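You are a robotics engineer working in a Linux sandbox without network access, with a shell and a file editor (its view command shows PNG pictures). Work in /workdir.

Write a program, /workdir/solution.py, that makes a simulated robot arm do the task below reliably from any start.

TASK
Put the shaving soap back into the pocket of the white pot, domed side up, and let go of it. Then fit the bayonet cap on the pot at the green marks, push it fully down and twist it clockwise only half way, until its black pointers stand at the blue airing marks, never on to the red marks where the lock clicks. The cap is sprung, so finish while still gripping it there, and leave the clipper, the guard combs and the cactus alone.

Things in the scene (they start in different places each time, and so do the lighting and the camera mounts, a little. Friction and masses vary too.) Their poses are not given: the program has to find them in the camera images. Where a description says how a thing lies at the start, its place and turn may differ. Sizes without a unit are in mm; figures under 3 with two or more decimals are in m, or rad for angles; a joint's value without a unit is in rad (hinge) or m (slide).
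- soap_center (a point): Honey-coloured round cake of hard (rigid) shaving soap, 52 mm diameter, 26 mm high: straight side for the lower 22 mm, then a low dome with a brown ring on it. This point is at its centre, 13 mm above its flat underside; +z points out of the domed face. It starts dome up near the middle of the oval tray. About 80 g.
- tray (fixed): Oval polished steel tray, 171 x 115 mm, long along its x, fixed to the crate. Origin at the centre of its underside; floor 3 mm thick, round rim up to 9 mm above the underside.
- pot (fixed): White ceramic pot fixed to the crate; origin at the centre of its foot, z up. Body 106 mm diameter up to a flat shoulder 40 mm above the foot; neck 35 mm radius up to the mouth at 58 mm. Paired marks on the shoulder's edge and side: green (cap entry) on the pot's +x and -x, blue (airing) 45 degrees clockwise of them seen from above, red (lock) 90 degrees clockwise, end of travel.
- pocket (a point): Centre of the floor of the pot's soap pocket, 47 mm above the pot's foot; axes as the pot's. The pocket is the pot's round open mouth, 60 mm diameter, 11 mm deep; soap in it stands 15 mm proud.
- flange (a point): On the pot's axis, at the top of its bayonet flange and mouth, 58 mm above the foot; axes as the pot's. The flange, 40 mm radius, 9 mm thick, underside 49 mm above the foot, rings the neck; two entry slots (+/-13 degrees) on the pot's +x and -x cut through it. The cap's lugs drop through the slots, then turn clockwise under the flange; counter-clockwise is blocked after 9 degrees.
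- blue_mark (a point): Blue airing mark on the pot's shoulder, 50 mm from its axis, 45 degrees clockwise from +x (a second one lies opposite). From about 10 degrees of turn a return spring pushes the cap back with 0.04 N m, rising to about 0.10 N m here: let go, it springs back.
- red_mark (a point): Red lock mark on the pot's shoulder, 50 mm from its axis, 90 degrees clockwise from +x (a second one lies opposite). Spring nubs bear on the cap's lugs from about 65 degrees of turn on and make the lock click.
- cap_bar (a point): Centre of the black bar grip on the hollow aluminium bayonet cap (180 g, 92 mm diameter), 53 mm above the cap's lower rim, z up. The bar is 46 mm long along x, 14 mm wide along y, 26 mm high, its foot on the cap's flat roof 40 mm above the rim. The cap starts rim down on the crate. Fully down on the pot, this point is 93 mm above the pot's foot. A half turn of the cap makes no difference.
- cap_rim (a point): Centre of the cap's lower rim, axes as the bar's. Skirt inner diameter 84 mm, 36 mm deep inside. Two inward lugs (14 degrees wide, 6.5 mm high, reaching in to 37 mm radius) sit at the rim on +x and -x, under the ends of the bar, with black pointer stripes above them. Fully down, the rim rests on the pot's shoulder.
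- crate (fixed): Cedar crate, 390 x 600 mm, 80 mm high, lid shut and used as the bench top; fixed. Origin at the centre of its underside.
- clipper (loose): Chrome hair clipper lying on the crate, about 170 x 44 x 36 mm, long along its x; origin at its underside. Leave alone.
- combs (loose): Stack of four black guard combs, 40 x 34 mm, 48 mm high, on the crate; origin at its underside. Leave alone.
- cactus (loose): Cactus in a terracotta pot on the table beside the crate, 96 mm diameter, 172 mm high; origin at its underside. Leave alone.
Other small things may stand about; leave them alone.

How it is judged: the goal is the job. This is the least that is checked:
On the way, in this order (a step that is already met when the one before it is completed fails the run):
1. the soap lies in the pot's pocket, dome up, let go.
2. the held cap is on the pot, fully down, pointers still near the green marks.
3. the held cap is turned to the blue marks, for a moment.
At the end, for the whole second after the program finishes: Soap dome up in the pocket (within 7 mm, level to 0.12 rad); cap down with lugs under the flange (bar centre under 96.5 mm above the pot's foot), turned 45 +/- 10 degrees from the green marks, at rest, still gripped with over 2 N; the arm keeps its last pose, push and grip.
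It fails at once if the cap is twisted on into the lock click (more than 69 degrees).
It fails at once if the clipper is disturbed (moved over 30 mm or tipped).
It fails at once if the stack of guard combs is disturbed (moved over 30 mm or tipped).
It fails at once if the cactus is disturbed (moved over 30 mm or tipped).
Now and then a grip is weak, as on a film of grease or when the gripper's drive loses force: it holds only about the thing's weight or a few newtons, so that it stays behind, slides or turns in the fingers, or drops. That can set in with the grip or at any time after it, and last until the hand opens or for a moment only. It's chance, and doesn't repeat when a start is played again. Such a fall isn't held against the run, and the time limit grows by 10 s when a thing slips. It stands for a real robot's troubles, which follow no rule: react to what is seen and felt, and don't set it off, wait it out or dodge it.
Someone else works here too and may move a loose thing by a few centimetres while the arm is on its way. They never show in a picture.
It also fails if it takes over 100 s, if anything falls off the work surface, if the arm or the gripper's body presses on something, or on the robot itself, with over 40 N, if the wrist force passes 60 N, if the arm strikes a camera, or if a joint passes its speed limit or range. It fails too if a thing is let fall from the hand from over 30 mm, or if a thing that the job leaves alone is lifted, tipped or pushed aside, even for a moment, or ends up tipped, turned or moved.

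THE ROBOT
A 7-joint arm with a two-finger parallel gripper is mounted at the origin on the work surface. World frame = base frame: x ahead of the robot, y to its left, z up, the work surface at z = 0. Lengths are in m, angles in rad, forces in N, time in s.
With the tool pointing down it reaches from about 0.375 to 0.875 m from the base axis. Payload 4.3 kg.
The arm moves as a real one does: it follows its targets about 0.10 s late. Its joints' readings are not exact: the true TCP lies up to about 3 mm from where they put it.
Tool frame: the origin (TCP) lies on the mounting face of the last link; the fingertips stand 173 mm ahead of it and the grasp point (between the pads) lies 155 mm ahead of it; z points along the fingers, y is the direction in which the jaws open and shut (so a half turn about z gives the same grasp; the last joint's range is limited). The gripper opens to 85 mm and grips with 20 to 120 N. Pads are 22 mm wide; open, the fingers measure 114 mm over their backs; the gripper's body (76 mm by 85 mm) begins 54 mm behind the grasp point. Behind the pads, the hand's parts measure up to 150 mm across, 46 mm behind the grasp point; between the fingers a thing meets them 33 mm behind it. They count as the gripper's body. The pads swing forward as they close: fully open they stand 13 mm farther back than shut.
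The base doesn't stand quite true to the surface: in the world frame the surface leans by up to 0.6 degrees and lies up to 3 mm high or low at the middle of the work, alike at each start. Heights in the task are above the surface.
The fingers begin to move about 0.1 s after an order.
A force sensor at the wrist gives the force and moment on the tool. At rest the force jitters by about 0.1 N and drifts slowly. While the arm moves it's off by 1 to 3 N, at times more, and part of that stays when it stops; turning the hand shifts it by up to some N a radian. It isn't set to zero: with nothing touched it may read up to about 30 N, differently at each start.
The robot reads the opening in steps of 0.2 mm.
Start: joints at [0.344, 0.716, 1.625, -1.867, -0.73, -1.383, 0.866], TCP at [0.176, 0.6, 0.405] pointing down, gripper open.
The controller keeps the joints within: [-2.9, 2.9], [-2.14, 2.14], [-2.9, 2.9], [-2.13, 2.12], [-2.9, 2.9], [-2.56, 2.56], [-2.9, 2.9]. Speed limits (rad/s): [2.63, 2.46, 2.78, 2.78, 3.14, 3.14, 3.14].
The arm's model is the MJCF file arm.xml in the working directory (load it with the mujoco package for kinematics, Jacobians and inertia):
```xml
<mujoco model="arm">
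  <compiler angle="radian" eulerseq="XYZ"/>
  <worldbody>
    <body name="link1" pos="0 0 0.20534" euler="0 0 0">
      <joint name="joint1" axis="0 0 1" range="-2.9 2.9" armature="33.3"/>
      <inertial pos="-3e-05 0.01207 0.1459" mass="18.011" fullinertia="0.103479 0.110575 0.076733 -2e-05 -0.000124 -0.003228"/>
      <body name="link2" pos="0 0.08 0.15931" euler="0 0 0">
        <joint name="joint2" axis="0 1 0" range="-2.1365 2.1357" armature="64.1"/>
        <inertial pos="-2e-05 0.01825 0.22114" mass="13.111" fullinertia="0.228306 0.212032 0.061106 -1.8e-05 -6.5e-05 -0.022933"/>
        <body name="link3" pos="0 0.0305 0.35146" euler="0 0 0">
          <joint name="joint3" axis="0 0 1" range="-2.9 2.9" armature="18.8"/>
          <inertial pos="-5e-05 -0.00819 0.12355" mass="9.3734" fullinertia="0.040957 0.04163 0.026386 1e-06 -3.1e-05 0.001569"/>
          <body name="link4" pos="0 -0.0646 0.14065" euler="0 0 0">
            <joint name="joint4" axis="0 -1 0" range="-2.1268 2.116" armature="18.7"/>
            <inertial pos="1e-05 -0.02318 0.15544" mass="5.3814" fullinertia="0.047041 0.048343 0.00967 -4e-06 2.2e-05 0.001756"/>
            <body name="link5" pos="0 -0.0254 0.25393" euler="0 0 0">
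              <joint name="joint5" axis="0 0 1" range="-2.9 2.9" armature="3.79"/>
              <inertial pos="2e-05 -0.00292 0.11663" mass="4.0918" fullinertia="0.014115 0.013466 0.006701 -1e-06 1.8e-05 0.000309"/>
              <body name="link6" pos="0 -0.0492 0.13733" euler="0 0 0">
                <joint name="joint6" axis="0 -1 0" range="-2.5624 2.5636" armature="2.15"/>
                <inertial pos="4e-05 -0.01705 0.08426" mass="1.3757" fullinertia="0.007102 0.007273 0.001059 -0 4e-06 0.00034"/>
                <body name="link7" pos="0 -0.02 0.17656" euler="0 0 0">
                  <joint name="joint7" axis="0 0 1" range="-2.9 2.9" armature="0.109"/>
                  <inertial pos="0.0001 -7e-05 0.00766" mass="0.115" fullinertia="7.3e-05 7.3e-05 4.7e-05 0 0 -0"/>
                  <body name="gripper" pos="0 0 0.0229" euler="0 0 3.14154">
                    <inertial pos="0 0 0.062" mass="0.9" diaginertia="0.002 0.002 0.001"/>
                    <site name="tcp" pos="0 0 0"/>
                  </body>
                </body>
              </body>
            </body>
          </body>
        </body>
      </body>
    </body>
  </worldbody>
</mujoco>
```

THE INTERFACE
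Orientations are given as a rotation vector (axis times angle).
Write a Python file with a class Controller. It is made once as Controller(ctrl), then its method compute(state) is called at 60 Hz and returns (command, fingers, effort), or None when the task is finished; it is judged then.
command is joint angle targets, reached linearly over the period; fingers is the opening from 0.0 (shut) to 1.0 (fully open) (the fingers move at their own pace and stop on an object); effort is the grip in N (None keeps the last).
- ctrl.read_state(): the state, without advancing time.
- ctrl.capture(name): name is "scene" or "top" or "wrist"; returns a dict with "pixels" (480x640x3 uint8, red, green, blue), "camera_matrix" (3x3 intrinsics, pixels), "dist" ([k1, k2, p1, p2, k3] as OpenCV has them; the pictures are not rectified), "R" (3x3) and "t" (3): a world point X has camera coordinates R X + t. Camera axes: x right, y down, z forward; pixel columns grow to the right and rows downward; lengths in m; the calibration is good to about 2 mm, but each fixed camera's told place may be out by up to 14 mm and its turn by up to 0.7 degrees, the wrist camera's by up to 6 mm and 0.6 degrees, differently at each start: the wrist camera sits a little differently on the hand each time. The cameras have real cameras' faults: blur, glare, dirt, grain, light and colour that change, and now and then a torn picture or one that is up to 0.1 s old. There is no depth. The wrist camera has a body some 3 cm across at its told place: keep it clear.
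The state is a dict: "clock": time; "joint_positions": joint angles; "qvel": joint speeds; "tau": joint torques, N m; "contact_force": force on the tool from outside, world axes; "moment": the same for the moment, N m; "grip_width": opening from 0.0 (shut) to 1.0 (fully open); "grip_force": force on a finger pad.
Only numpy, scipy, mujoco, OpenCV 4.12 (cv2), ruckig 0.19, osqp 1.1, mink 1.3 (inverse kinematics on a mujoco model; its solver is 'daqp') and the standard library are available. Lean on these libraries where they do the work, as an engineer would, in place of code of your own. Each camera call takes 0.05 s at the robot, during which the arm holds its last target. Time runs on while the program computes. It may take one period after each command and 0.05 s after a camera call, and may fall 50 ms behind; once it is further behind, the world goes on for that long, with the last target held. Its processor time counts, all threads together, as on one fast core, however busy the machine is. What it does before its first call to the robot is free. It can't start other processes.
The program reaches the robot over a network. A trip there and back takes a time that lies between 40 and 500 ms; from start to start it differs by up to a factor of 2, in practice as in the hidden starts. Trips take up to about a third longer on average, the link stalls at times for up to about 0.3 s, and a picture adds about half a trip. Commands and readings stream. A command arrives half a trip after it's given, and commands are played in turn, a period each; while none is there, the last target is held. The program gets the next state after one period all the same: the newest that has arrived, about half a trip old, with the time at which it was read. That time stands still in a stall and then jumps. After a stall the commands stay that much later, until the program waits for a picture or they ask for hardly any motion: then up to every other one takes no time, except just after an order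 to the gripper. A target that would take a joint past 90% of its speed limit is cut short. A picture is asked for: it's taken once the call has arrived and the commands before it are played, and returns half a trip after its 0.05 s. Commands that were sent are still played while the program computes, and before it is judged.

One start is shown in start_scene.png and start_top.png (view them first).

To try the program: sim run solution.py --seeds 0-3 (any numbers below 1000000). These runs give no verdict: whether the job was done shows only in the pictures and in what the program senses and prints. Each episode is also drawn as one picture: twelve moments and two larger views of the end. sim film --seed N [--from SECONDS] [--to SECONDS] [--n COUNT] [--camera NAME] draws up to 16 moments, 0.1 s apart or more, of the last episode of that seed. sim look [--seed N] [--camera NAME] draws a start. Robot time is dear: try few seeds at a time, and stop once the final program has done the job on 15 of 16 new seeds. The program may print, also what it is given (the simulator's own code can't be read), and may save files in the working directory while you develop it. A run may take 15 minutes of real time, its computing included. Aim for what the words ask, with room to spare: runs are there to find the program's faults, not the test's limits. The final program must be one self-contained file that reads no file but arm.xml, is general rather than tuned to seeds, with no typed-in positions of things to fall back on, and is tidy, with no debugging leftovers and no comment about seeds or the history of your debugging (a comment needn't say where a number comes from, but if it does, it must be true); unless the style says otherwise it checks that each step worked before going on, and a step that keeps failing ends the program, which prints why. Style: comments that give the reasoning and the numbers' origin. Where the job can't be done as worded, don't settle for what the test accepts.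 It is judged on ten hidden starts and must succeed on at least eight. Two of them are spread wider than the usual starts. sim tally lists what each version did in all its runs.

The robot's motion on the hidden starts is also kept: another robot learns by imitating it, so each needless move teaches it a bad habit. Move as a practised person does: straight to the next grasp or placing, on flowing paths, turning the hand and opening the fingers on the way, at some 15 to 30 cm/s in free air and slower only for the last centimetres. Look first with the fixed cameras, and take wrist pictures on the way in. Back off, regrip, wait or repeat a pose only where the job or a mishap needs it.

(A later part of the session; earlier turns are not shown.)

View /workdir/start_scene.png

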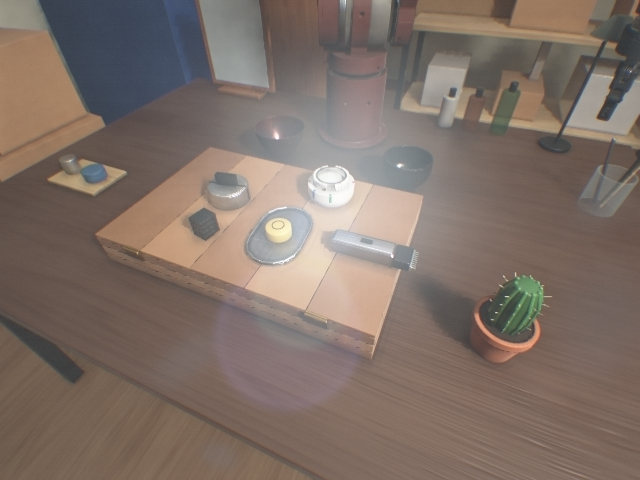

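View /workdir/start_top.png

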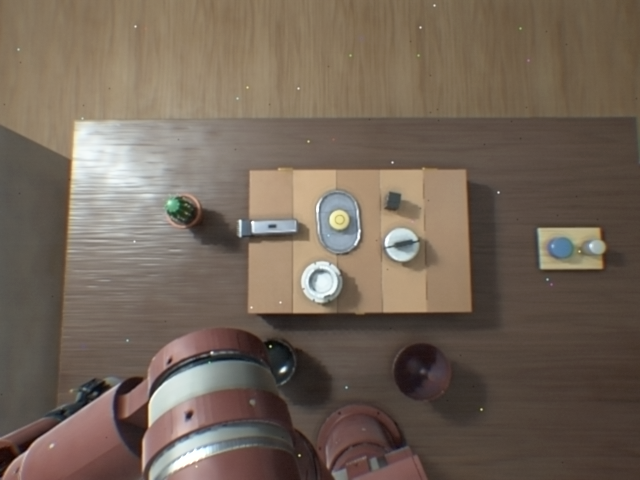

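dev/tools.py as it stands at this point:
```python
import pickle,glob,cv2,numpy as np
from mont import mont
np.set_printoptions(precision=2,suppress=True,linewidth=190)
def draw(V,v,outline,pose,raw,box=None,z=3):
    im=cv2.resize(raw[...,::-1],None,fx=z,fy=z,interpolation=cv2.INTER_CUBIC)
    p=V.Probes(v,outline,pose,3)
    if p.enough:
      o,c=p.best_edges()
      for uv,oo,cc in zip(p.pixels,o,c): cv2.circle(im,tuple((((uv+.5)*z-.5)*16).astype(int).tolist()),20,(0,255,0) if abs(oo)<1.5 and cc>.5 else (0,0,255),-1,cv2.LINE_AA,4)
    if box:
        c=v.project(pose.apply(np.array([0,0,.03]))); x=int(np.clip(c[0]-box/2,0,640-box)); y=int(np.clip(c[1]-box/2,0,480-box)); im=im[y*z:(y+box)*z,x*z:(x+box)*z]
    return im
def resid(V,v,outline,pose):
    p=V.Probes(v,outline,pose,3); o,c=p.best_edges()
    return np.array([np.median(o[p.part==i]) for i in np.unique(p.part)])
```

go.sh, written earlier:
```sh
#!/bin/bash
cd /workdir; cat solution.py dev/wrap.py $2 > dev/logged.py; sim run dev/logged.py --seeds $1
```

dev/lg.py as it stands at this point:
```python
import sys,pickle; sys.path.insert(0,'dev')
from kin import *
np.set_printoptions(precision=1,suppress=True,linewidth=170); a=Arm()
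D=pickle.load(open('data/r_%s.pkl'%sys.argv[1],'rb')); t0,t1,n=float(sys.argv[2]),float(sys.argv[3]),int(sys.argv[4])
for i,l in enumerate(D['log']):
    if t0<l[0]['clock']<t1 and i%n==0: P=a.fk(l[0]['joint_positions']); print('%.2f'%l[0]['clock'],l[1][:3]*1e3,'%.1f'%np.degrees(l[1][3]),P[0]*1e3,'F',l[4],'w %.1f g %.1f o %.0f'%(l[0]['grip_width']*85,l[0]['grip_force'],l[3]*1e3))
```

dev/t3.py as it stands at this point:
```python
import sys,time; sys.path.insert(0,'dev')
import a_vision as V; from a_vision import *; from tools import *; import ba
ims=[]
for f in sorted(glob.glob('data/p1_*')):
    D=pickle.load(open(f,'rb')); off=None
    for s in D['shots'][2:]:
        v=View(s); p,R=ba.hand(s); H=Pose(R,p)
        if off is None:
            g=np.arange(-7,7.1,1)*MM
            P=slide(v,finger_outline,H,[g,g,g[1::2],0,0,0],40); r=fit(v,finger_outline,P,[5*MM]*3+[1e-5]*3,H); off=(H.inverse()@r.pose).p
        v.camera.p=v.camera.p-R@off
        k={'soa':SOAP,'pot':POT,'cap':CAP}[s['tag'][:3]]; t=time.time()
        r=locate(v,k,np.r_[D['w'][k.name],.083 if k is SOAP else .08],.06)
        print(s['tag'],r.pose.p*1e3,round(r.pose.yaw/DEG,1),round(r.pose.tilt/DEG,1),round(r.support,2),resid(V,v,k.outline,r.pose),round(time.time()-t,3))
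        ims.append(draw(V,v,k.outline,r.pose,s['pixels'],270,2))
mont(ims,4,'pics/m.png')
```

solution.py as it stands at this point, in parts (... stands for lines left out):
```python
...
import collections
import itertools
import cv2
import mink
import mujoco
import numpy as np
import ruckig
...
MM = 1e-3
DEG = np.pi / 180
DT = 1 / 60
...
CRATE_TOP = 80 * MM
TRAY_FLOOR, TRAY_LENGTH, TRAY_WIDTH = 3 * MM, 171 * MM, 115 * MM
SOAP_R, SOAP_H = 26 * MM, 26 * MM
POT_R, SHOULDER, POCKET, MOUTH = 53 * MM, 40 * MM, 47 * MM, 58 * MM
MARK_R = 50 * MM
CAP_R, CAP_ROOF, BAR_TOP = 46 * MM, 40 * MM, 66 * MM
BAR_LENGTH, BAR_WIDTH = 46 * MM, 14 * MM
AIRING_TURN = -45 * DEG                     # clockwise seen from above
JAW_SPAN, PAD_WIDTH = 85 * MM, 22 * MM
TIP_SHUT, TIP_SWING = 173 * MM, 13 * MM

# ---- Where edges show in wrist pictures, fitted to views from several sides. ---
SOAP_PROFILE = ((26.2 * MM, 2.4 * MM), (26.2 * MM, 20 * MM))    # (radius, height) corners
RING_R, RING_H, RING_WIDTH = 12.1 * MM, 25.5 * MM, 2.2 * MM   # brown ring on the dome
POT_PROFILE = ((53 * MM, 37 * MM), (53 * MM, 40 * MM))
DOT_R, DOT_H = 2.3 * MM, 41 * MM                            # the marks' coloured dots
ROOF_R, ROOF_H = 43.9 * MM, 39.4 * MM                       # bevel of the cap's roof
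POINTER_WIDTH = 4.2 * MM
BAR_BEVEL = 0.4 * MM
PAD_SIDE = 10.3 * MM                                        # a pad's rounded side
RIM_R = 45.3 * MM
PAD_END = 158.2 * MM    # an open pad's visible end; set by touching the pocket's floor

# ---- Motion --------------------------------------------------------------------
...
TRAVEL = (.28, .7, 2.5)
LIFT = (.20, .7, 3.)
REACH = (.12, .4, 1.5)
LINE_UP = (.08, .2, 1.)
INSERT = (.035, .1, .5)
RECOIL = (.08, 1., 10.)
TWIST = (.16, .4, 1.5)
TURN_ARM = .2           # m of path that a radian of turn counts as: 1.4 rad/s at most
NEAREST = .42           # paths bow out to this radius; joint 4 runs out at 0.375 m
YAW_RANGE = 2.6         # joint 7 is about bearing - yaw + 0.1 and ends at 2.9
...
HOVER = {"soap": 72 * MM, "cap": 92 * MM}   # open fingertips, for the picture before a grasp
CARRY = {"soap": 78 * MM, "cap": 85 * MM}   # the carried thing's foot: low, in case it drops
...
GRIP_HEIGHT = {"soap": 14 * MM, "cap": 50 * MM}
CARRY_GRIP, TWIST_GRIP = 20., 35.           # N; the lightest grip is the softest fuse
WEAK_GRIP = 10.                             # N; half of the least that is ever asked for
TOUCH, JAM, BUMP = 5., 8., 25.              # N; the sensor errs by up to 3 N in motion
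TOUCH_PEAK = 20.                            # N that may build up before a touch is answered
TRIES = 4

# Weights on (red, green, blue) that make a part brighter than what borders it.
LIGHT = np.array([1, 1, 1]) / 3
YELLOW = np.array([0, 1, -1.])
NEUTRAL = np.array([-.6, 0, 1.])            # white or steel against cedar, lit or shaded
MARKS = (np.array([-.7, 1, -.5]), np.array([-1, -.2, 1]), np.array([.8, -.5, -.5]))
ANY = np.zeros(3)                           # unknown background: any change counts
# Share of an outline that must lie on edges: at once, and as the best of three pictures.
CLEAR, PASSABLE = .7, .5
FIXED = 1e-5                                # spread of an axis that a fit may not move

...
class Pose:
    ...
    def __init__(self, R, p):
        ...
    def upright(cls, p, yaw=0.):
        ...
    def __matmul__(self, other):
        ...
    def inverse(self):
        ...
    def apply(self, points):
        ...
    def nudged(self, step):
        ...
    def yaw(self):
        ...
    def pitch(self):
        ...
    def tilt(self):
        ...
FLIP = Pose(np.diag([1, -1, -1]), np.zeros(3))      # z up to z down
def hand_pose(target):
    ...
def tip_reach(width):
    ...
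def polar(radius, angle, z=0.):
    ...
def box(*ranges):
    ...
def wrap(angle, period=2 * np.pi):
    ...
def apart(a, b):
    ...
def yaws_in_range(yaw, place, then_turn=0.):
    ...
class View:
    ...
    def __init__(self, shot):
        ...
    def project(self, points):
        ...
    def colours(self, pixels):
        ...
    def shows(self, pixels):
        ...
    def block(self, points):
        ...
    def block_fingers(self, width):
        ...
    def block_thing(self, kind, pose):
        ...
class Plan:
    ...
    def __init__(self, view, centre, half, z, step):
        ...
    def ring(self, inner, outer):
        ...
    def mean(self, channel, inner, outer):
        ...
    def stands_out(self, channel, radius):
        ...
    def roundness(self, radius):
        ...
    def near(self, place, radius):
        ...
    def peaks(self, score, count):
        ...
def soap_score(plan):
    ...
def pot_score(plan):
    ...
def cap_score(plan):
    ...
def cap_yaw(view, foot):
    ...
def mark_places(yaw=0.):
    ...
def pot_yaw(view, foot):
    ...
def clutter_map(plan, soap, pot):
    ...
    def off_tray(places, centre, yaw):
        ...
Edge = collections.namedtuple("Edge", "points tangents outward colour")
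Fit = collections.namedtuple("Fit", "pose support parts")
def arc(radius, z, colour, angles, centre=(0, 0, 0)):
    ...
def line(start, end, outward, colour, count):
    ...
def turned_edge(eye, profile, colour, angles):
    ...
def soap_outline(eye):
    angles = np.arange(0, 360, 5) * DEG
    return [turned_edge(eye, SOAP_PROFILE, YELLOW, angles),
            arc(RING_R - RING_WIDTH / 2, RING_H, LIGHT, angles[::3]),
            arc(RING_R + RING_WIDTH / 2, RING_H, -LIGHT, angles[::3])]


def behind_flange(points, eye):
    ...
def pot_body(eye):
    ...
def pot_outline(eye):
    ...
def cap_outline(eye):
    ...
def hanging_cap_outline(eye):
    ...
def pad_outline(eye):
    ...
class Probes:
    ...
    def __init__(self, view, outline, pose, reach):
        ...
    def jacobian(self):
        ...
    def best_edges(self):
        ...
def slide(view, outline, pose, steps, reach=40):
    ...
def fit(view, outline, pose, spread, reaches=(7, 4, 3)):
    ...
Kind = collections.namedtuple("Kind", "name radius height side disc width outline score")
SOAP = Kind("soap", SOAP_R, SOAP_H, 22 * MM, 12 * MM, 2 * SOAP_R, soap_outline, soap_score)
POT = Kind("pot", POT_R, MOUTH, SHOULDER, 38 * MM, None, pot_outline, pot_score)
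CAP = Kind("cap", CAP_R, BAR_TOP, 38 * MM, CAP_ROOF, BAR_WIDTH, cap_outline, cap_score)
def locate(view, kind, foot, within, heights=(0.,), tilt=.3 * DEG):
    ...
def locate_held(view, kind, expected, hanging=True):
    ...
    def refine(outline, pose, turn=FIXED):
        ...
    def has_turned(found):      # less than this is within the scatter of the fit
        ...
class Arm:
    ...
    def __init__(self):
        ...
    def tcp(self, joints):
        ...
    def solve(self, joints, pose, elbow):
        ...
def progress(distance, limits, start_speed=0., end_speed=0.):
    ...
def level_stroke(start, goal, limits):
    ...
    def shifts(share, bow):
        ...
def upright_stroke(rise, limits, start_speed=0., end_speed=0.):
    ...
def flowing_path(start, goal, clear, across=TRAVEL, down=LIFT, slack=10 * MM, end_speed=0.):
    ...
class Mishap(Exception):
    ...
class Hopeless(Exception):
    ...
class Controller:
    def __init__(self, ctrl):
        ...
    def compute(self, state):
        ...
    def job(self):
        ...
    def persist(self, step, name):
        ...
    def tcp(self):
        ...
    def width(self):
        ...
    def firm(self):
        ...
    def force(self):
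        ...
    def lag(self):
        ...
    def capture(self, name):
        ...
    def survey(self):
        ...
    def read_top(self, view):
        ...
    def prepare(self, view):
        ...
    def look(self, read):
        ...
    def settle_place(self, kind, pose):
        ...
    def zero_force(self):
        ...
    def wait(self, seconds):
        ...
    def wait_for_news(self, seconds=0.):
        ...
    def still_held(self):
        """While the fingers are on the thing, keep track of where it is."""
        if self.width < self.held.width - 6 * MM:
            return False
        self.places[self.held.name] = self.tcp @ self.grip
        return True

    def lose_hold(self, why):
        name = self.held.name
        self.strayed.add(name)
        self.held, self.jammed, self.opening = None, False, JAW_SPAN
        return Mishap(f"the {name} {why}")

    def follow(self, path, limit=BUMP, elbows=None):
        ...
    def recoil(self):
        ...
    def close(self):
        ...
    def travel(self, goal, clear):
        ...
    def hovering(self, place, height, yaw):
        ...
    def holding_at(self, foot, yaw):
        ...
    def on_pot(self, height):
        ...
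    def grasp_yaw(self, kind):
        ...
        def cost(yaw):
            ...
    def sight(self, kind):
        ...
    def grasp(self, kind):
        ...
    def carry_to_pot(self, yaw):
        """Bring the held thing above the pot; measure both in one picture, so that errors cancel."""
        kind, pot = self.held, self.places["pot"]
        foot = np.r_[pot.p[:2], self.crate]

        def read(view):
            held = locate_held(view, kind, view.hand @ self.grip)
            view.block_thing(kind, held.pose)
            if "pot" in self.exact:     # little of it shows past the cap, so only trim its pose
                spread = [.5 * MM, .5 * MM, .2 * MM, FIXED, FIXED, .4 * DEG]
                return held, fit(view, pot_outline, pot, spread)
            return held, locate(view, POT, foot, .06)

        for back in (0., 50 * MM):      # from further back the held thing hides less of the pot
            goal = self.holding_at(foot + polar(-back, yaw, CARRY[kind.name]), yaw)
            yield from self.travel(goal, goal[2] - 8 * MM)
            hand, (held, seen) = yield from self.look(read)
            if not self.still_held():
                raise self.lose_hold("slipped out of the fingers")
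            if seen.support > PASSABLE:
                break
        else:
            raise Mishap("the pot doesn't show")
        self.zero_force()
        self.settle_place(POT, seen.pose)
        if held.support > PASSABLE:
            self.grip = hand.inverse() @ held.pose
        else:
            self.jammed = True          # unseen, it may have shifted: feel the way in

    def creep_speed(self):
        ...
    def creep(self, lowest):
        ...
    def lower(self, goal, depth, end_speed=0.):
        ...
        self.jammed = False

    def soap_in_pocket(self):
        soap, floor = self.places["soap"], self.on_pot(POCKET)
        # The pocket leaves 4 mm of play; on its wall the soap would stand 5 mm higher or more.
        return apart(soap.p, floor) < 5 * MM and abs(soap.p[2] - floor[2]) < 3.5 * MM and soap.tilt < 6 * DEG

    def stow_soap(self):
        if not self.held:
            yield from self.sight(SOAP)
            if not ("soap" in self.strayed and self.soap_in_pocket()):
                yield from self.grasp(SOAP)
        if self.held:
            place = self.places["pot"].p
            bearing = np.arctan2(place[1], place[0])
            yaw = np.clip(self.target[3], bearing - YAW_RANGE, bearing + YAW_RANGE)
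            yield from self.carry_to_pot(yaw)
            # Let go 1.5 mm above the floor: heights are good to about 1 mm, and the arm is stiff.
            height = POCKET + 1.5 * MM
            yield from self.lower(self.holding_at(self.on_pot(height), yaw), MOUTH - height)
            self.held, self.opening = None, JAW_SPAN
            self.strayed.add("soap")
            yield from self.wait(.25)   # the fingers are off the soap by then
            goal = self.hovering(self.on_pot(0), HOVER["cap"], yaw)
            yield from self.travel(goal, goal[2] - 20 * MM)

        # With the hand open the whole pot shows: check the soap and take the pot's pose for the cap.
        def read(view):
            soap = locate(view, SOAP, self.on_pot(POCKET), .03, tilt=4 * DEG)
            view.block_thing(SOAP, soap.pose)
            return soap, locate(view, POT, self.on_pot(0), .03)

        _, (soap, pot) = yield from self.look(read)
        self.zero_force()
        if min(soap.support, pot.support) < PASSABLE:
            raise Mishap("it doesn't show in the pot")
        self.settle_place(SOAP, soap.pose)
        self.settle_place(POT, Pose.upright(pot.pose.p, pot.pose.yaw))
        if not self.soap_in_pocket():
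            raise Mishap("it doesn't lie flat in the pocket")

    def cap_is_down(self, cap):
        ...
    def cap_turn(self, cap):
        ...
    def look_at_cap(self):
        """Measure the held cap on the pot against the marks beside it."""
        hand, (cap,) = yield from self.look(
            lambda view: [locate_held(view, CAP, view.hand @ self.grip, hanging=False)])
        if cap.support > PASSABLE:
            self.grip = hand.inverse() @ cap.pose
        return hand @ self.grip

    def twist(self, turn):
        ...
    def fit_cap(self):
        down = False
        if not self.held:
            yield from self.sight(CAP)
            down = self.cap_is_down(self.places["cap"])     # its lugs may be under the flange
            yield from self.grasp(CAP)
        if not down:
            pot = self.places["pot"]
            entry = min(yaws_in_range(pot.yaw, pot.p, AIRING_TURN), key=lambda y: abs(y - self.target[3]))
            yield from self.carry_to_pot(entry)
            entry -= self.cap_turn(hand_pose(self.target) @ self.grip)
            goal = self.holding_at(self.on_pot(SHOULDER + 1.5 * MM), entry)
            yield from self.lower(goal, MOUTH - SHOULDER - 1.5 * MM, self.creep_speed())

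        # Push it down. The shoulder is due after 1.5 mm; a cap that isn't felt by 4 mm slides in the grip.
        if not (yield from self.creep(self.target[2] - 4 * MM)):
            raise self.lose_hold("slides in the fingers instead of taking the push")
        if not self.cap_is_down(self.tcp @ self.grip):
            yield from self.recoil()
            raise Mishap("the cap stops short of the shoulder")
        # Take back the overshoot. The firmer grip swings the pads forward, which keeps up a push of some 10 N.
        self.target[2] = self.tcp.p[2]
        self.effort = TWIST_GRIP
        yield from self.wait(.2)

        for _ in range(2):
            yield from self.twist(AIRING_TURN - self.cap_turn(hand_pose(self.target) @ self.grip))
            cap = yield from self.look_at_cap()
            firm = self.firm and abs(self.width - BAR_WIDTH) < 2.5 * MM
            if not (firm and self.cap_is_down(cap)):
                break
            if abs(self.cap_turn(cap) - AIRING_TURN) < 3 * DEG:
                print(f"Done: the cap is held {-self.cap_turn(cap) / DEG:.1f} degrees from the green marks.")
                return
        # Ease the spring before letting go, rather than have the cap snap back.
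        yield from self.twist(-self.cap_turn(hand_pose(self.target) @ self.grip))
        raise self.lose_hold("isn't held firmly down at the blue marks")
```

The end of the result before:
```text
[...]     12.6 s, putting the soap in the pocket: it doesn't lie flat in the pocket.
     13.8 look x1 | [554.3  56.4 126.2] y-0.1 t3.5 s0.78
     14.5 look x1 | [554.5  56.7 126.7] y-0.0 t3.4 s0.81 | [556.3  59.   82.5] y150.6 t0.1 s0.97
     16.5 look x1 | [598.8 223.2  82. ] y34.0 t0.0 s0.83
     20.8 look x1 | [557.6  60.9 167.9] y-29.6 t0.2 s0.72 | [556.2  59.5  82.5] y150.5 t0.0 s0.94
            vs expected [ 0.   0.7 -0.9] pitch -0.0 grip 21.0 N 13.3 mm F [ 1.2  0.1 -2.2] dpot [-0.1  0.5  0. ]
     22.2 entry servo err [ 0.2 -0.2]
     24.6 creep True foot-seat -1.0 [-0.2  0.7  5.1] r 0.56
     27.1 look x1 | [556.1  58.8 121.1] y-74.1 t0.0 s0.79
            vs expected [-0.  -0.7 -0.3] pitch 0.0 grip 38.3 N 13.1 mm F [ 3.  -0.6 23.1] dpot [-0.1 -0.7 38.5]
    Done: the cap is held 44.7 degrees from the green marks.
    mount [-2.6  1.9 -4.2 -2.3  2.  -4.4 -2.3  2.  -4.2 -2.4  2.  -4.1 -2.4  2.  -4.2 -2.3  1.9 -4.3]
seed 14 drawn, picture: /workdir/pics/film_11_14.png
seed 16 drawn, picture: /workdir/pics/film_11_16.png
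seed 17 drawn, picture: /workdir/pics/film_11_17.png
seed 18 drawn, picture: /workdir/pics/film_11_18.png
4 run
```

```bash
cd /workdir; python dev/lg.py 198037 22.6 25 8; cat > dev/t6.py <<'E'
import sys,time; sys.path.insert(0,'dev'); sys.path.insert(0,'.')
import solution as V; from solution import *; from tools import *
def replay(f):
    D=pickle.load(open(f,'rb')); S=[s for s in D['shots'] if s['cam']=='wrist']
    c=Controller.__new__(Controller); c.arm=Arm(); c.mount_errors=[]; c.state=S[0]['state']; c.mount=c.tcp.inverse()@View(S[0]).camera
    for s in S:
        c.state=s['state']; yield s,c.prepare(View(s))
if __name__=='__main__':
  ims=[]
  for id in sys.argv[1:]:
    R=list(replay('data/r_%s.pkl'%id))
    s,v=R[2]; f=locate_held(v,SOAP,v.hand@Pose(*s['grip'])); ims.append(draw(V,v,soap_outline,f.pose,s['pixels'],240,2))
    s,v=R[3]; pot=Pose(*s['places']['pot']); f=locate(v,SOAP,pot.p+[0,0,POCKET],.03,tilt=4*DEG); ims.append(draw(V,v,soap_outline,f.pose,s['pixels'],240,2))
    for s,v in R[-2:]:
        f=locate_held(v,CAP,v.hand@Pose(*s['grip']),s is R[-2][0]); ims.append(cv2.resize(draw(V,v,hanging_cap_outline,f.pose,s['pixels'],320,3),(480,480),interpolation=cv2.INTER_AREA))
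  mont(ims,4,'pics/m.png')
E
python dev/t6.py 203925 234055 198037 227027
```

View /workdir/pics/m.png

```text
22.73 [462.   80.2 346.3] -9.7 [461.7  80.1 346.7] F [ 0.1 -0.   0.9] w 13.3 g 20.2 o 0
22.84 [462.   80.2 346.1] -9.7 [461.8  80.1 346.6] F [-0.3  0.3  1.8] w 13.3 g 20.3 o 0
22.98 [462.   80.2 345.9] -9.7 [461.9  80.2 346.5] F [-0.1  0.3  3.5] w 13.3 g 20.5 o 0
23.10 [462.   80.2 345.8] -9.7 [462.   80.1 346.4] F [-0.8  1.1  4.9] w 13.3 g 20.7 o 0
23.27 [462.   80.2 346.3] -9.7 [462.1  80.1 346.2] F [-0.1  1.3  6.6] w 13.3 g 20.9 o 0
23.39 [462.   80.2 346.3] -9.7 [462.2  80.2 346.1] F [-0.5  1.8  7.9] w 13.3 g 21.1 o 0
23.52 [462.   80.2 346.3] -10.0 [462.3  80.2 346.1] F [0.1 1.2 9.9] w 12.9 g 41.0 o 0
23.67 [461.9  80.1 346.3] -11.6 [462.3  80.2 346.1] F [ 0.1  1.3 10. ] w 12.9 g 41.0 o 0
23.79 [461.9  80.1 346.3] -15.2 [462.3  80.2 346.1] F [-0.1  1.5  9.8] w 12.9 g 41.0 o 0
23.93 [461.9  80.  346.3] -20.5 [462.3  80.2 346.1] F [ 0.2 -0.9  9.4] w 12.9 g 40.9 o 0
24.06 [461.8  79.9 346.3] -26.5 [462.3  80.2 346.1] F [ 0.3 -1.7  8.8] w 12.9 g 40.9 o 0
24.19 [461.7  79.8 346.3] -32.6 [462.3  80.2 346.1] F [ 0.6 -2.6  9. ] w 12.9 g 40.9 o 0
24.33 [461.6  79.7 346.3] -38.7 [462.3  80.2 346.1] F [ 0.6 -0.9  9.8] w 12.9 g 41.1 o 0
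24.45 [461.5  79.7 346.3] -44.7 [462.3  80.2 346.1] F [ 1.1 -1.2 10.4] w 12.9 g 41.1 o 0
24.59 [461.4  79.6 346.3] -49.8 [462.3  80.2 346.1] F [ 1.2 -0.9 12.5] w 12.9 g 41.3 o 0
24.73 [461.4  79.6 346.3] -53.1 [462.3  80.2 346.1] F [ 1.4 -0.5 12.5] w 12.9 g 41.4 o 0
24.86 [461.3  79.6 346.3] -54.5 [462.3  80.2 346.1] F [ 2.  -1.  13.3] w 12.9 g 41.5 o 0
```

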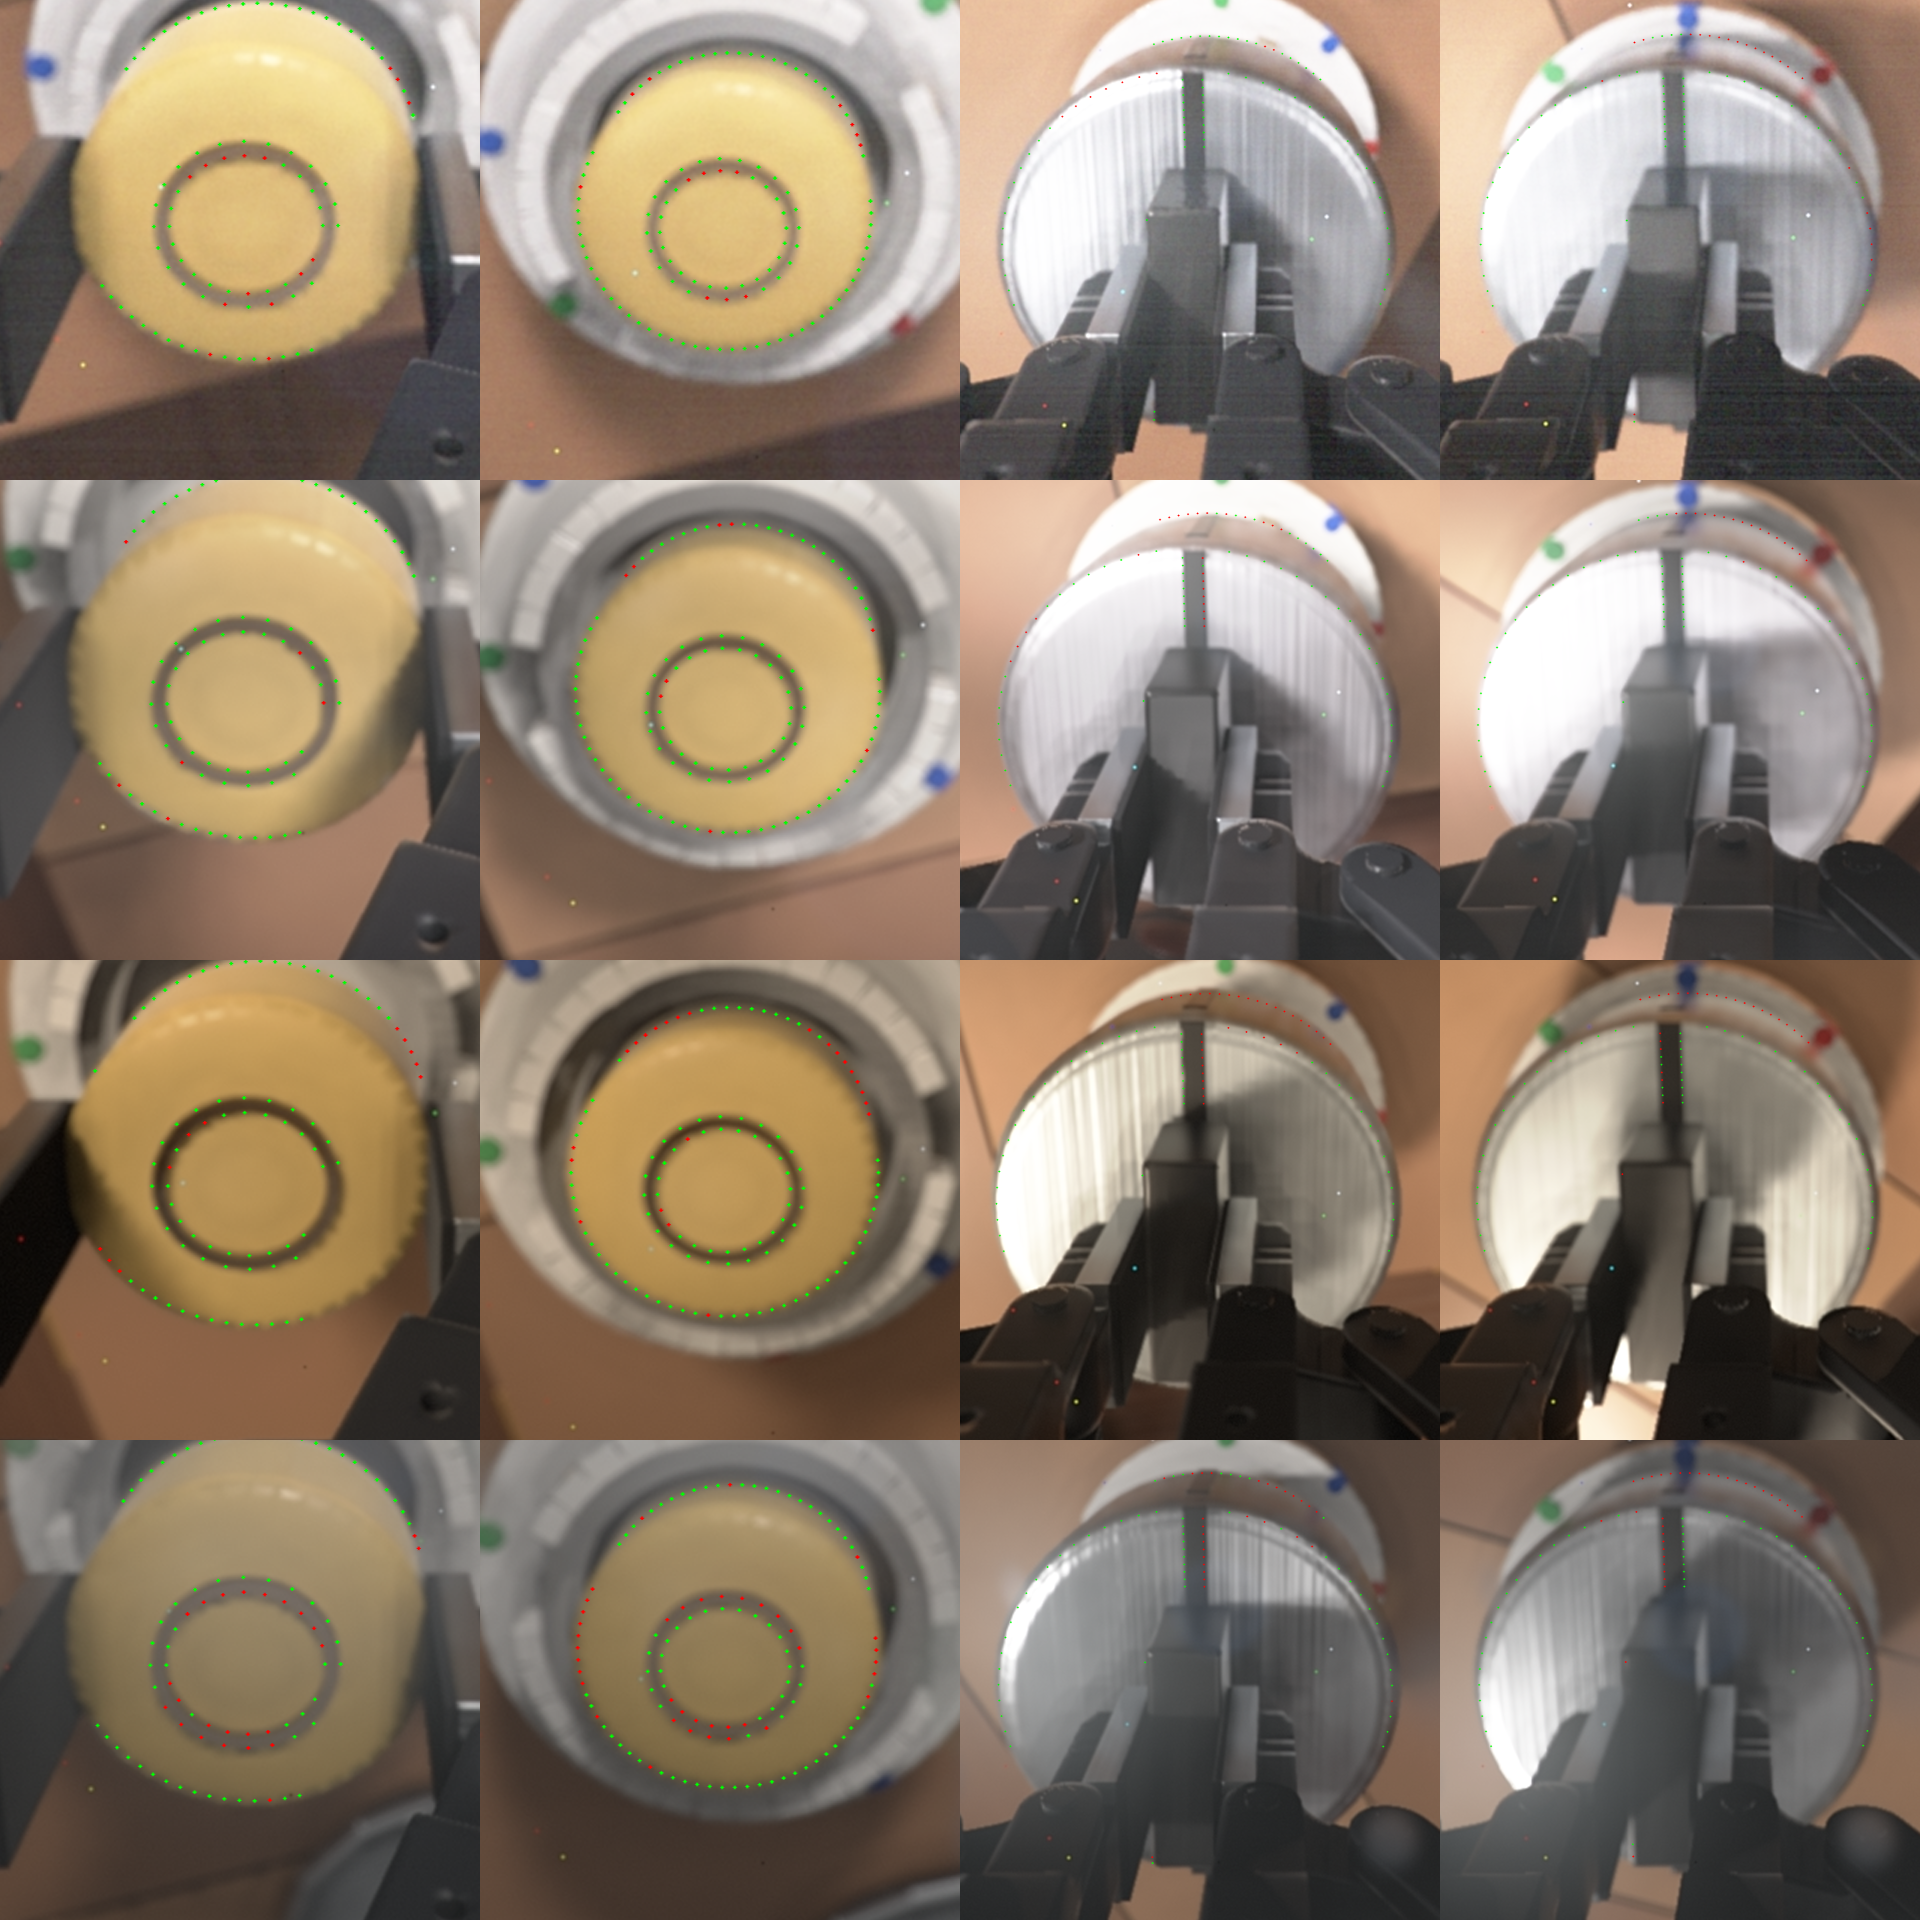

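```bash
cd /workdir; python - <<'E'
s=open('solution.py').read()
def rep(a,b):
    global s
    assert a in s,a
    s=s.replace(a,b)
rep("RING_H, LIGHT, angles","RING_H, WARM, angles"); rep("RING_H, -LIGHT, angles","RING_H, -WARM, angles")
rep("YELLOW = np.array([0, 1, -1.])","YELLOW = np.array([0, 1, -1.])\nWARM = np.array([.6, .6, -.3])              # soap against its ring, which glare turns grey")
open('solution.py','w').write(s)
E
cat > dev/t7.py <<'E'
import sys; sys.path.insert(0,'dev')
from t6 import *
def res(v,ol,P):
    p=Probes(v,ol,P,4); o,c=p.best_edges(); mm=np.linalg.norm(P.apply(p.points)-v.camera.p,axis=1)/485*1e3
    return {int(i):round(float(np.median((o*mm)[p.part==i])),2) for i in np.unique(p.part) if (p.part==i).sum()>4}
out={k:[] for k in ('soap','heldsoap','pocket','cap','heldcap','end')}
for f in sorted(glob.glob('data/r_*')):
    R=list(replay(f))
    for i,(s,v) in enumerate(R[1:],1):
        pot=Pose(*s['places']['pot'])
        if s['held']:
            k=SOAP if s['held']=='soap' else CAP; e=v.hand@Pose(*s['grip']); end=k is CAP and i==len(R)-1
            r=locate_held(v,k,e,not end); d=e.inverse()@r.pose; ol=hanging_cap_outline if k is CAP and not end else k.outline
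            tt=fit(v,ol,r.pose,[2*MM,.7*MM,2*MM,FIXED,3*DEG,.5*DEG])
            out['end' if end else 'held'+k.name].append((d.p*1e3,round(r.support,2),res(v,ol,r.pose),round((e.inverse()@tt.pose).pitch/DEG,1)))
        elif i==1: r=locate(v,SOAP,Pose(*s['places']['soap']).p,.08); out['soap'].append((r.pose.p*1e3,round(r.support,2),res(v,soap_outline,r.pose)))
        elif i==3: r=locate(v,SOAP,pot.p+[0,0,POCKET],.03,tilt=4*DEG); out['pocket'].append(((r.pose.p-pot.p-[0,0,POCKET])*1e3,round(r.pose.tilt/DEG,1),round(r.support,2),res(v,soap_outline,r.pose)))
        elif i==len(R)-3: r=locate(v,CAP,Pose(*s['places']['cap']).p,.08); out['cap'].append((round((r.pose.p[2]-pot.p[2])*1e3,1),round(r.support,2),res(v,cap_outline,r.pose)))
for k,l in out.items():
    print(k)
    for x in l: print('  ',*x)
E
python dev/t7.py
```

```text
soap
   [ 505.24 -156.46   86.06] 0.95 {0: -0.01, 1: -0.2, 2: 0.01}
   [508.51  56.49  87.2 ] 0.89 {0: 0.03, 1: -0.32, 2: -0.08}
   [ 525.06 -107.29   85.44] 0.88 {0: 0.1, 1: -0.13, 2: -0.02}
   [ 563.38 -103.01   84.78] 0.86 {0: 0.0, 1: -0.33, 2: 0.17}
   [594.8  -11.11  84.67] 0.95 {0: 0.01, 1: -0.11, 2: 0.02}
   [641.23  56.29  84.59] 0.93 {0: 0.05, 1: -0.13, 2: -0.05}
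heldsoap
   [ 1.14 -0.07  0.29] 0.86 {0: 0.02, 1: -0.03, 2: -0.01} -0.3
   [ 0.53 -0.03  0.3 ] 0.88 {0: 0.06, 1: -0.21, 2: -0.02} -0.1
   [0.17 0.17 0.29] 0.95 {0: 0.02, 1: 0.11, 2: -0.03} 0.8
   [1.72 0.05 2.05] 0.78 {0: 0.05, 1: -0.31, 2: 0.16} 0.6
   [0.22 0.11 1.22] 0.94 {0: -0.0, 1: -0.12, 2: 0.07} 0.2
   [0.19 0.17 1.06] 1.0 {0: 0.05, 1: -0.04, 2: -0.1} 0.1
pocket
   [-1.58 -1.01 -1.71] 2.3 0.91 {0: -0.06, 1: 0.08, 2: -0.07}
   [-2.12 -2.22 -2.61] 1.7 0.92 {0: -0.07, 1: -0.05, 2: 0.11}
   [-1.91 -1.79 -1.82] 2.3 0.93 {0: -0.01, 1: 0.11, 2: -0.14}
   [-2.34 -3.36 -3.24] 1.5 0.76 {0: -0.02, 1: -0.04, 2: 0.49}
   [-1.41 -1.83 -1.71] 1.8 0.94 {0: -0.02, 1: 0.03, 2: -0.01}
   [-1.04 -1.99 -2.42] 1.6 0.89 {0: 0.02, 1: 0.07, 2: -0.05}
cap
   -0.1 0.98 {0: -0.01, 1: -0.06, 2: 0.05, 3: 0.11}
   0.5 0.83 {0: 0.06, 1: -0.04, 2: -0.06, 3: -0.05}
   0.1 0.86 {0: 0.05, 1: -0.06, 2: 0.01, 3: -0.02}
   -0.6 0.84 {0: 0.03, 1: -0.02, 2: 0.57, 3: 0.24}
   -0.6 0.92 {0: -0.02, 1: -0.04, 2: 0.02, 3: 0.03}
   -1.3 0.82 {0: 0.04, 1: 0.15, 2: 0.05, 3: 0.07}
heldcap
   [-1.11  0.28 -0.81] 0.71 {0: 0.01, 2: 0.6, 3: 0.11, 4: 1.03} -1.6
   [ 0.08  0.46 -1.3 ] 0.87 {0: 0.01, 2: 0.26, 3: 0.17, 4: -0.27} 0.4
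   [0.99 0.25 1.39] 0.72 {0: 0.11, 2: -0.03, 3: 0.42, 4: -0.18} 0.3
   [ 0.03  0.73 -0.95] 0.72 {0: -0.01, 2: 0.8, 3: -0.03, 4: 0.46} -0.6
   [ 0.38  0.59 -0.61] 0.75 {0: -0.01, 2: 0.6, 3: -0.0, 4: -0.39} 0.6
   [0.46 0.38 0.68] 0.84 {0: 0.01, 2: 0.52, 3: 0.01, 4: 0.32} -0.3
end
   [ 0.05 -0.54 -0.6 ] 0.85 {0: 0.03, 2: 0.01, 3: 0.49} 0.5
   [0.31 0.03 1.66] 0.89 {0: 0.01, 2: 0.13, 3: 0.13} -0.6
   [0.25 0.08 1.06] 0.73 {0: 0.15, 2: 0.03, 3: 0.19} 0.5
   [-0.04 -0.68 -0.29] 0.79 {0: 0.03, 2: 0.04, 3: 0.66} 1.1
   [-0.38 -0.3   0.29] 0.98 {0: -0.01, 2: -0.01, 3: 0.02} -0.3
   [-0.35 -0.49  0.14] 0.94 {0: 0.01, 2: 0.02, 3: 0.24} -1.1
```

```bash
cd /workdir; python - <<'E'
s=open('solution.py').read()
def rep(a,b):
    global s
    assert a in s,a
    s=s.replace(a,b)
def between(a,b,new):
    global s
    i=s.index(a); j=s.index(b,i); s=s[:i]+new+s[j:]
rep("12.1 * MM, 25.5 * MM, 2.2","12.05 * MM, 25.5 * MM, 2.4"); rep("POINTER_WIDTH = 4.2","POINTER_WIDTH = 4.5"); rep("43.9 * MM","43.8 * MM")
rep('''        if held.support > PASSABLE:
            self.grip = hand.inverse() @ held.pose
        else:
            self.jammed = True          # unseen, it may have shifted: feel the way in
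''','''        if held.support > PASSABLE:
            self.update_grip(hand.inverse() @ held.pose)
        else:
            self.jammed = True          # unseen, it may have shifted: feel the way in
''')
rep('''            self.grip = hand.inverse() @ cap.pose
''','''            self.update_grip(hand.inverse() @ cap.pose)
''')
rep('''    def lose_hold(self''','''    def update_grip(self, seen):
        """Without a slip the grasp and the picture are about equally exact, so average them."""
        change = self.grip.inverse() @ seen
        if np.linalg.norm(change.p) < 2.5 * MM and change.tilt < DEG:
            seen = self.grip.nudged([*change.p / 2, 0, 0, change.yaw / 2])
        self.grip = seen

    def lose_hold(self''')
between("        # The pocket leaves 4 mm","\n    def stow_soap",'''        # The pocket leaves 4 mm of play, and the soap's side mirrors the pot, which costs some
        # 2 mm of accuracy. Caught on the pocket's wall, the soap would lean by 12 degrees.
        return apart(soap.p, floor) < 6.5 * MM and soap.p[2] < floor[2] + 3.5 * MM and soap.tilt < 6 * DEG
''')
rep("SHOULDER + 1.5 * MM), entry","SHOULDER + MM), entry"); rep("MOUTH - SHOULDER - 1.5 * MM","MOUTH - SHOULDER - MM")
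rep("due after 1.5 mm","due after 1 mm")
open('solution.py','w').write(s)
E
cat > dev/inj_jam.py <<'E'
_L=Controller
class Controller(_L):
    done=set()
    def lower(s,goal,depth,end_speed=0.):
        if s.held.name not in s.done:
            s.done=s.done|{s.held.name}; goal=goal.copy()
            ang=goal[3]+(np.pi/2 if s.id%2 else 0)
            goal[:3]+=polar(.0035 if s.held is CAP else .007,ang); s.say('INJECT offset',s.id%2)
        yield from super().lower(goal,depth,end_speed)
    def job(s):
        yield from super().job()
        for _ in range(3):
            yield from s.wait(.7); s.say('hold',s.force)
E
dev/go.sh 18,15 dev/inj_jam.py
```

```text
seed 18: ran (42.23 s, 0.27 s of it while the program computed)
  peaks (forces smoothed over 0.04 s; joint_speed as a share of its limit): {'wrist_N': 51.4, 'joint_speed': 0.45}; upsets: ['cap was moved 35 mm at 3.7 s']
  printed:
      0.9 lag 0.44 {'cap': array([575., 215.]), 'pot': array([562.5,  67.5]), 'soap': array([567.5, -92.5])} capyaw 36
    id 227027
      5.3 look x1 | [ 563.5 -102.9   85. ] y0.0 t0.0 s0.88
      9.3 look x1 | [559.1  58.7 163.1] y73.7 t0.1 s0.78 | [556.3  59.2  81.7] y150.4 t0.1 s0.87
            vs expected [1.5 0.1 1.8] pitch 0.0 grip 21.0 N 50.6 mm F [-0.2  0.3 -0.5] dpot [-2.1  2.1  1.7]
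      9.3 INJECT offset 1
     10.6 entry servo err [0.5 0. ]
    11.5 s, putting the soap in the pocket: the hand met something.
     14.0 look x3 | [559.2  60.1 164.8] y73.7 t0.3 s0.41 | [556.4  59.3  81.7] y150.5 t0.1 s0.91
            vs expected [ 0.  -0.7  2.6] pitch 0.0 grip 31.3 N 50.6 mm F [-0.2  0.1 -0.3] dpot [ 0.  0. -0.]
     16.4 entry servo err [0.1 0.1]
     17.6 creep False foot-seat 15.9 [0.1 0.4 0.2] r 0.56
     20.0 look x1 | [554.   57.3 126.7] y-0.0 t1.0 s0.82 | [556.2  59.   82.5] y150.6 t0.2 s0.95
     21.9 look x1 | [598.8 223.2  82.2] y33.8 t0.1 s0.88
     26.2 look x1 | [557.5  60.9 168.2] y-29.6 t0.1 s0.86 | [556.2  59.5  82.5] y150.5 t0.0 s0.94
            vs expected [ 0.4  0.5 -0.3] pitch 0.0 grip 20.8 N 13.3 mm F [ 1.1  0.1 -1.7] dpot [-0.1  0.5  0. ]
     26.2 INJECT offset 1
     27.6 entry servo err [ 0.2 -0.1]
    28.6 s, fitting the cap: the hand met something.
     29.9 look x1 | [558.6  59.9 169.2] y-30.0 t0.3 s0.87 | [556.2  59.6  82.5] y150.4 t0.0 s0.95
            vs expected [ 0.3  0.1 -0.3] pitch 0.0 grip 20.9 N 13.3 mm F [-0.4 -0.3 -0.1] dpot [0.  0.1 0. ]
     32.5 entry servo err [0.2 0.1]
     33.6 creep False foot-seat 15.8 [0.2 0.2 0.1] r 0.56
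     36.0 creep True foot-seat -0.4 [ 0.3 -1.2  5.7] r 0.56
     38.5 look x1 | [556.2  59.1 121.5] y-74.0 t0.0 s0.96
            vs expected [-0.1 -0.4 -0.5] pitch 0.0 grip 38.2 N 13.1 mm F [ 3.3  0.3 22.2] dpot [ 0.1 -0.5 39. ]
    Done: the cap is held 44.6 degrees from the green marks.
     39.2 hold [ 3.4  0.4 22.3]
     39.9 hold [ 3.3  0.4 22.4]
     40.6 hold [ 3.5  0.5 22.4]
    mount [-2.6  1.9 -4.3 -2.3  2.  -4.4 -2.3  2.  -4.2 -2.3  1.9 -4.2]
seed 15: ran (38.12 s, 0.16 s of it while the program computed)
  peaks (forces smoothed over 0.04 s; joint_speed as a share of its limit): {'wrist_N': 50.94, 'joint_speed': 0.5}
  printed:
      0.8 lag 0.42 {'cap': array([462.5, 147.5]), 'pot': array([607.5, 110. ]), 'soap': array([ 530., -100.])} capyaw 76
    id 212044
      5.0 look x1 | [ 525.1 -107.3   85.5] y-0.0 t0.2 s0.88
      9.3 look x1 | [601.8 102.1 160.9] y73.5 t0.0 s0.82 | [602.6 103.9  82.3] y148.3 t0.1 s0.97
            vs expected [0.3 0.4 0.6] pitch 0.0 grip 21.0 N 50.6 mm F [-0.3 -0.3 -0.9] dpot [0.  1.2 2.3]
      9.3 INJECT offset 0
     10.6 entry servo err [0.4 0.8]
    11.5 s, putting the soap in the pocket: the hand met something.
     12.8 look x1 | [604.3 105.5 167.5] y73.7 t7.3 s0.81 | [602.6 104.   82.3] y148.3 t0.1 s0.95
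            vs expected [1.2 0.2 4.4] pitch -7.2 grip 25.6 N 50.6 mm F [0.1 0.2 0.1] dpot [0.  0.1 0. ]
     15.2 entry servo err [0.  0.1]
     15.9 creep False foot-seat 16.0 [-0.  -0.   0.1] r 0.62
     18.3 look x1 | [601.2 102.7 127. ] y-0.0 t2.6 s0.87 | [602.5 104.   82. ] y148.3 t0.2 s0.96
     20.1 look x1 | [455.5 141.1  82.6] y75.8 t0.2 s0.89
     24.1 look x1 | [601.3 104.8 170. ] y148.8 t0.1 s0.73 | [603.6 103.3  82. ] y148.4 t0.0 s0.95
            vs expected [0.7 0.4 0.8] pitch 0.0 grip 20.5 N 13.3 mm F [-0.9 -0.3 -2.4] dpot [ 1.1 -0.7  0. ]
     24.1 INJECT offset 0
     25.4 entry servo err [ 0.2 -0.1]
    26.4 s, fitting the cap: the hand met something.
     27.7 look x1 | [608.1 102.2 172.1] y148.9 t3.8 s0.75 | [603.7 103.2  82. ] y148.3 t0.0 s0.95
            vs expected [-3.6 -0.3  2.2] pitch 3.6 grip 20.7 N 13.3 mm F [-0.3  0.2  0.1] dpot [ 0.1 -0.1  0. ]
     30.0 entry servo err [0.1 0.1]
     30.8 creep False foot-seat 15.9 [-0.  -0.4  0.2] r 0.62
     32.0 creep True foot-seat 1.4 [1.6 0.6 7.7] r 0.62
     34.5 look x1 | [603.7 105.4 122.2] y104.4 t0.1 s0.74
            vs expected [-0.   0.6 -0.7] pitch 0.0 grip 45.8 N 12.9 mm F [ 2.3 -8.1 40.4] dpot [-0.   2.1 40.2]
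    Done: the cap is held 44.2 degrees from the green marks.
     35.2 hold [ 2.2 -8.1 40.1]
     35.8 hold [ 2.4 -8.3 40.3]
     36.5 hold [ 2.4 -8.1 40.3]
    mount [ 1.9 -4.3 -4.2  2.  -4.1 -4.7  1.9 -4.1 -4.6  1.9 -4.1 -4.1]
seed 15 drawn, picture: /workdir/pics/film_13_15.png
seed 18 drawn, picture: /workdir/pics/film_13_18.png
2 run
```

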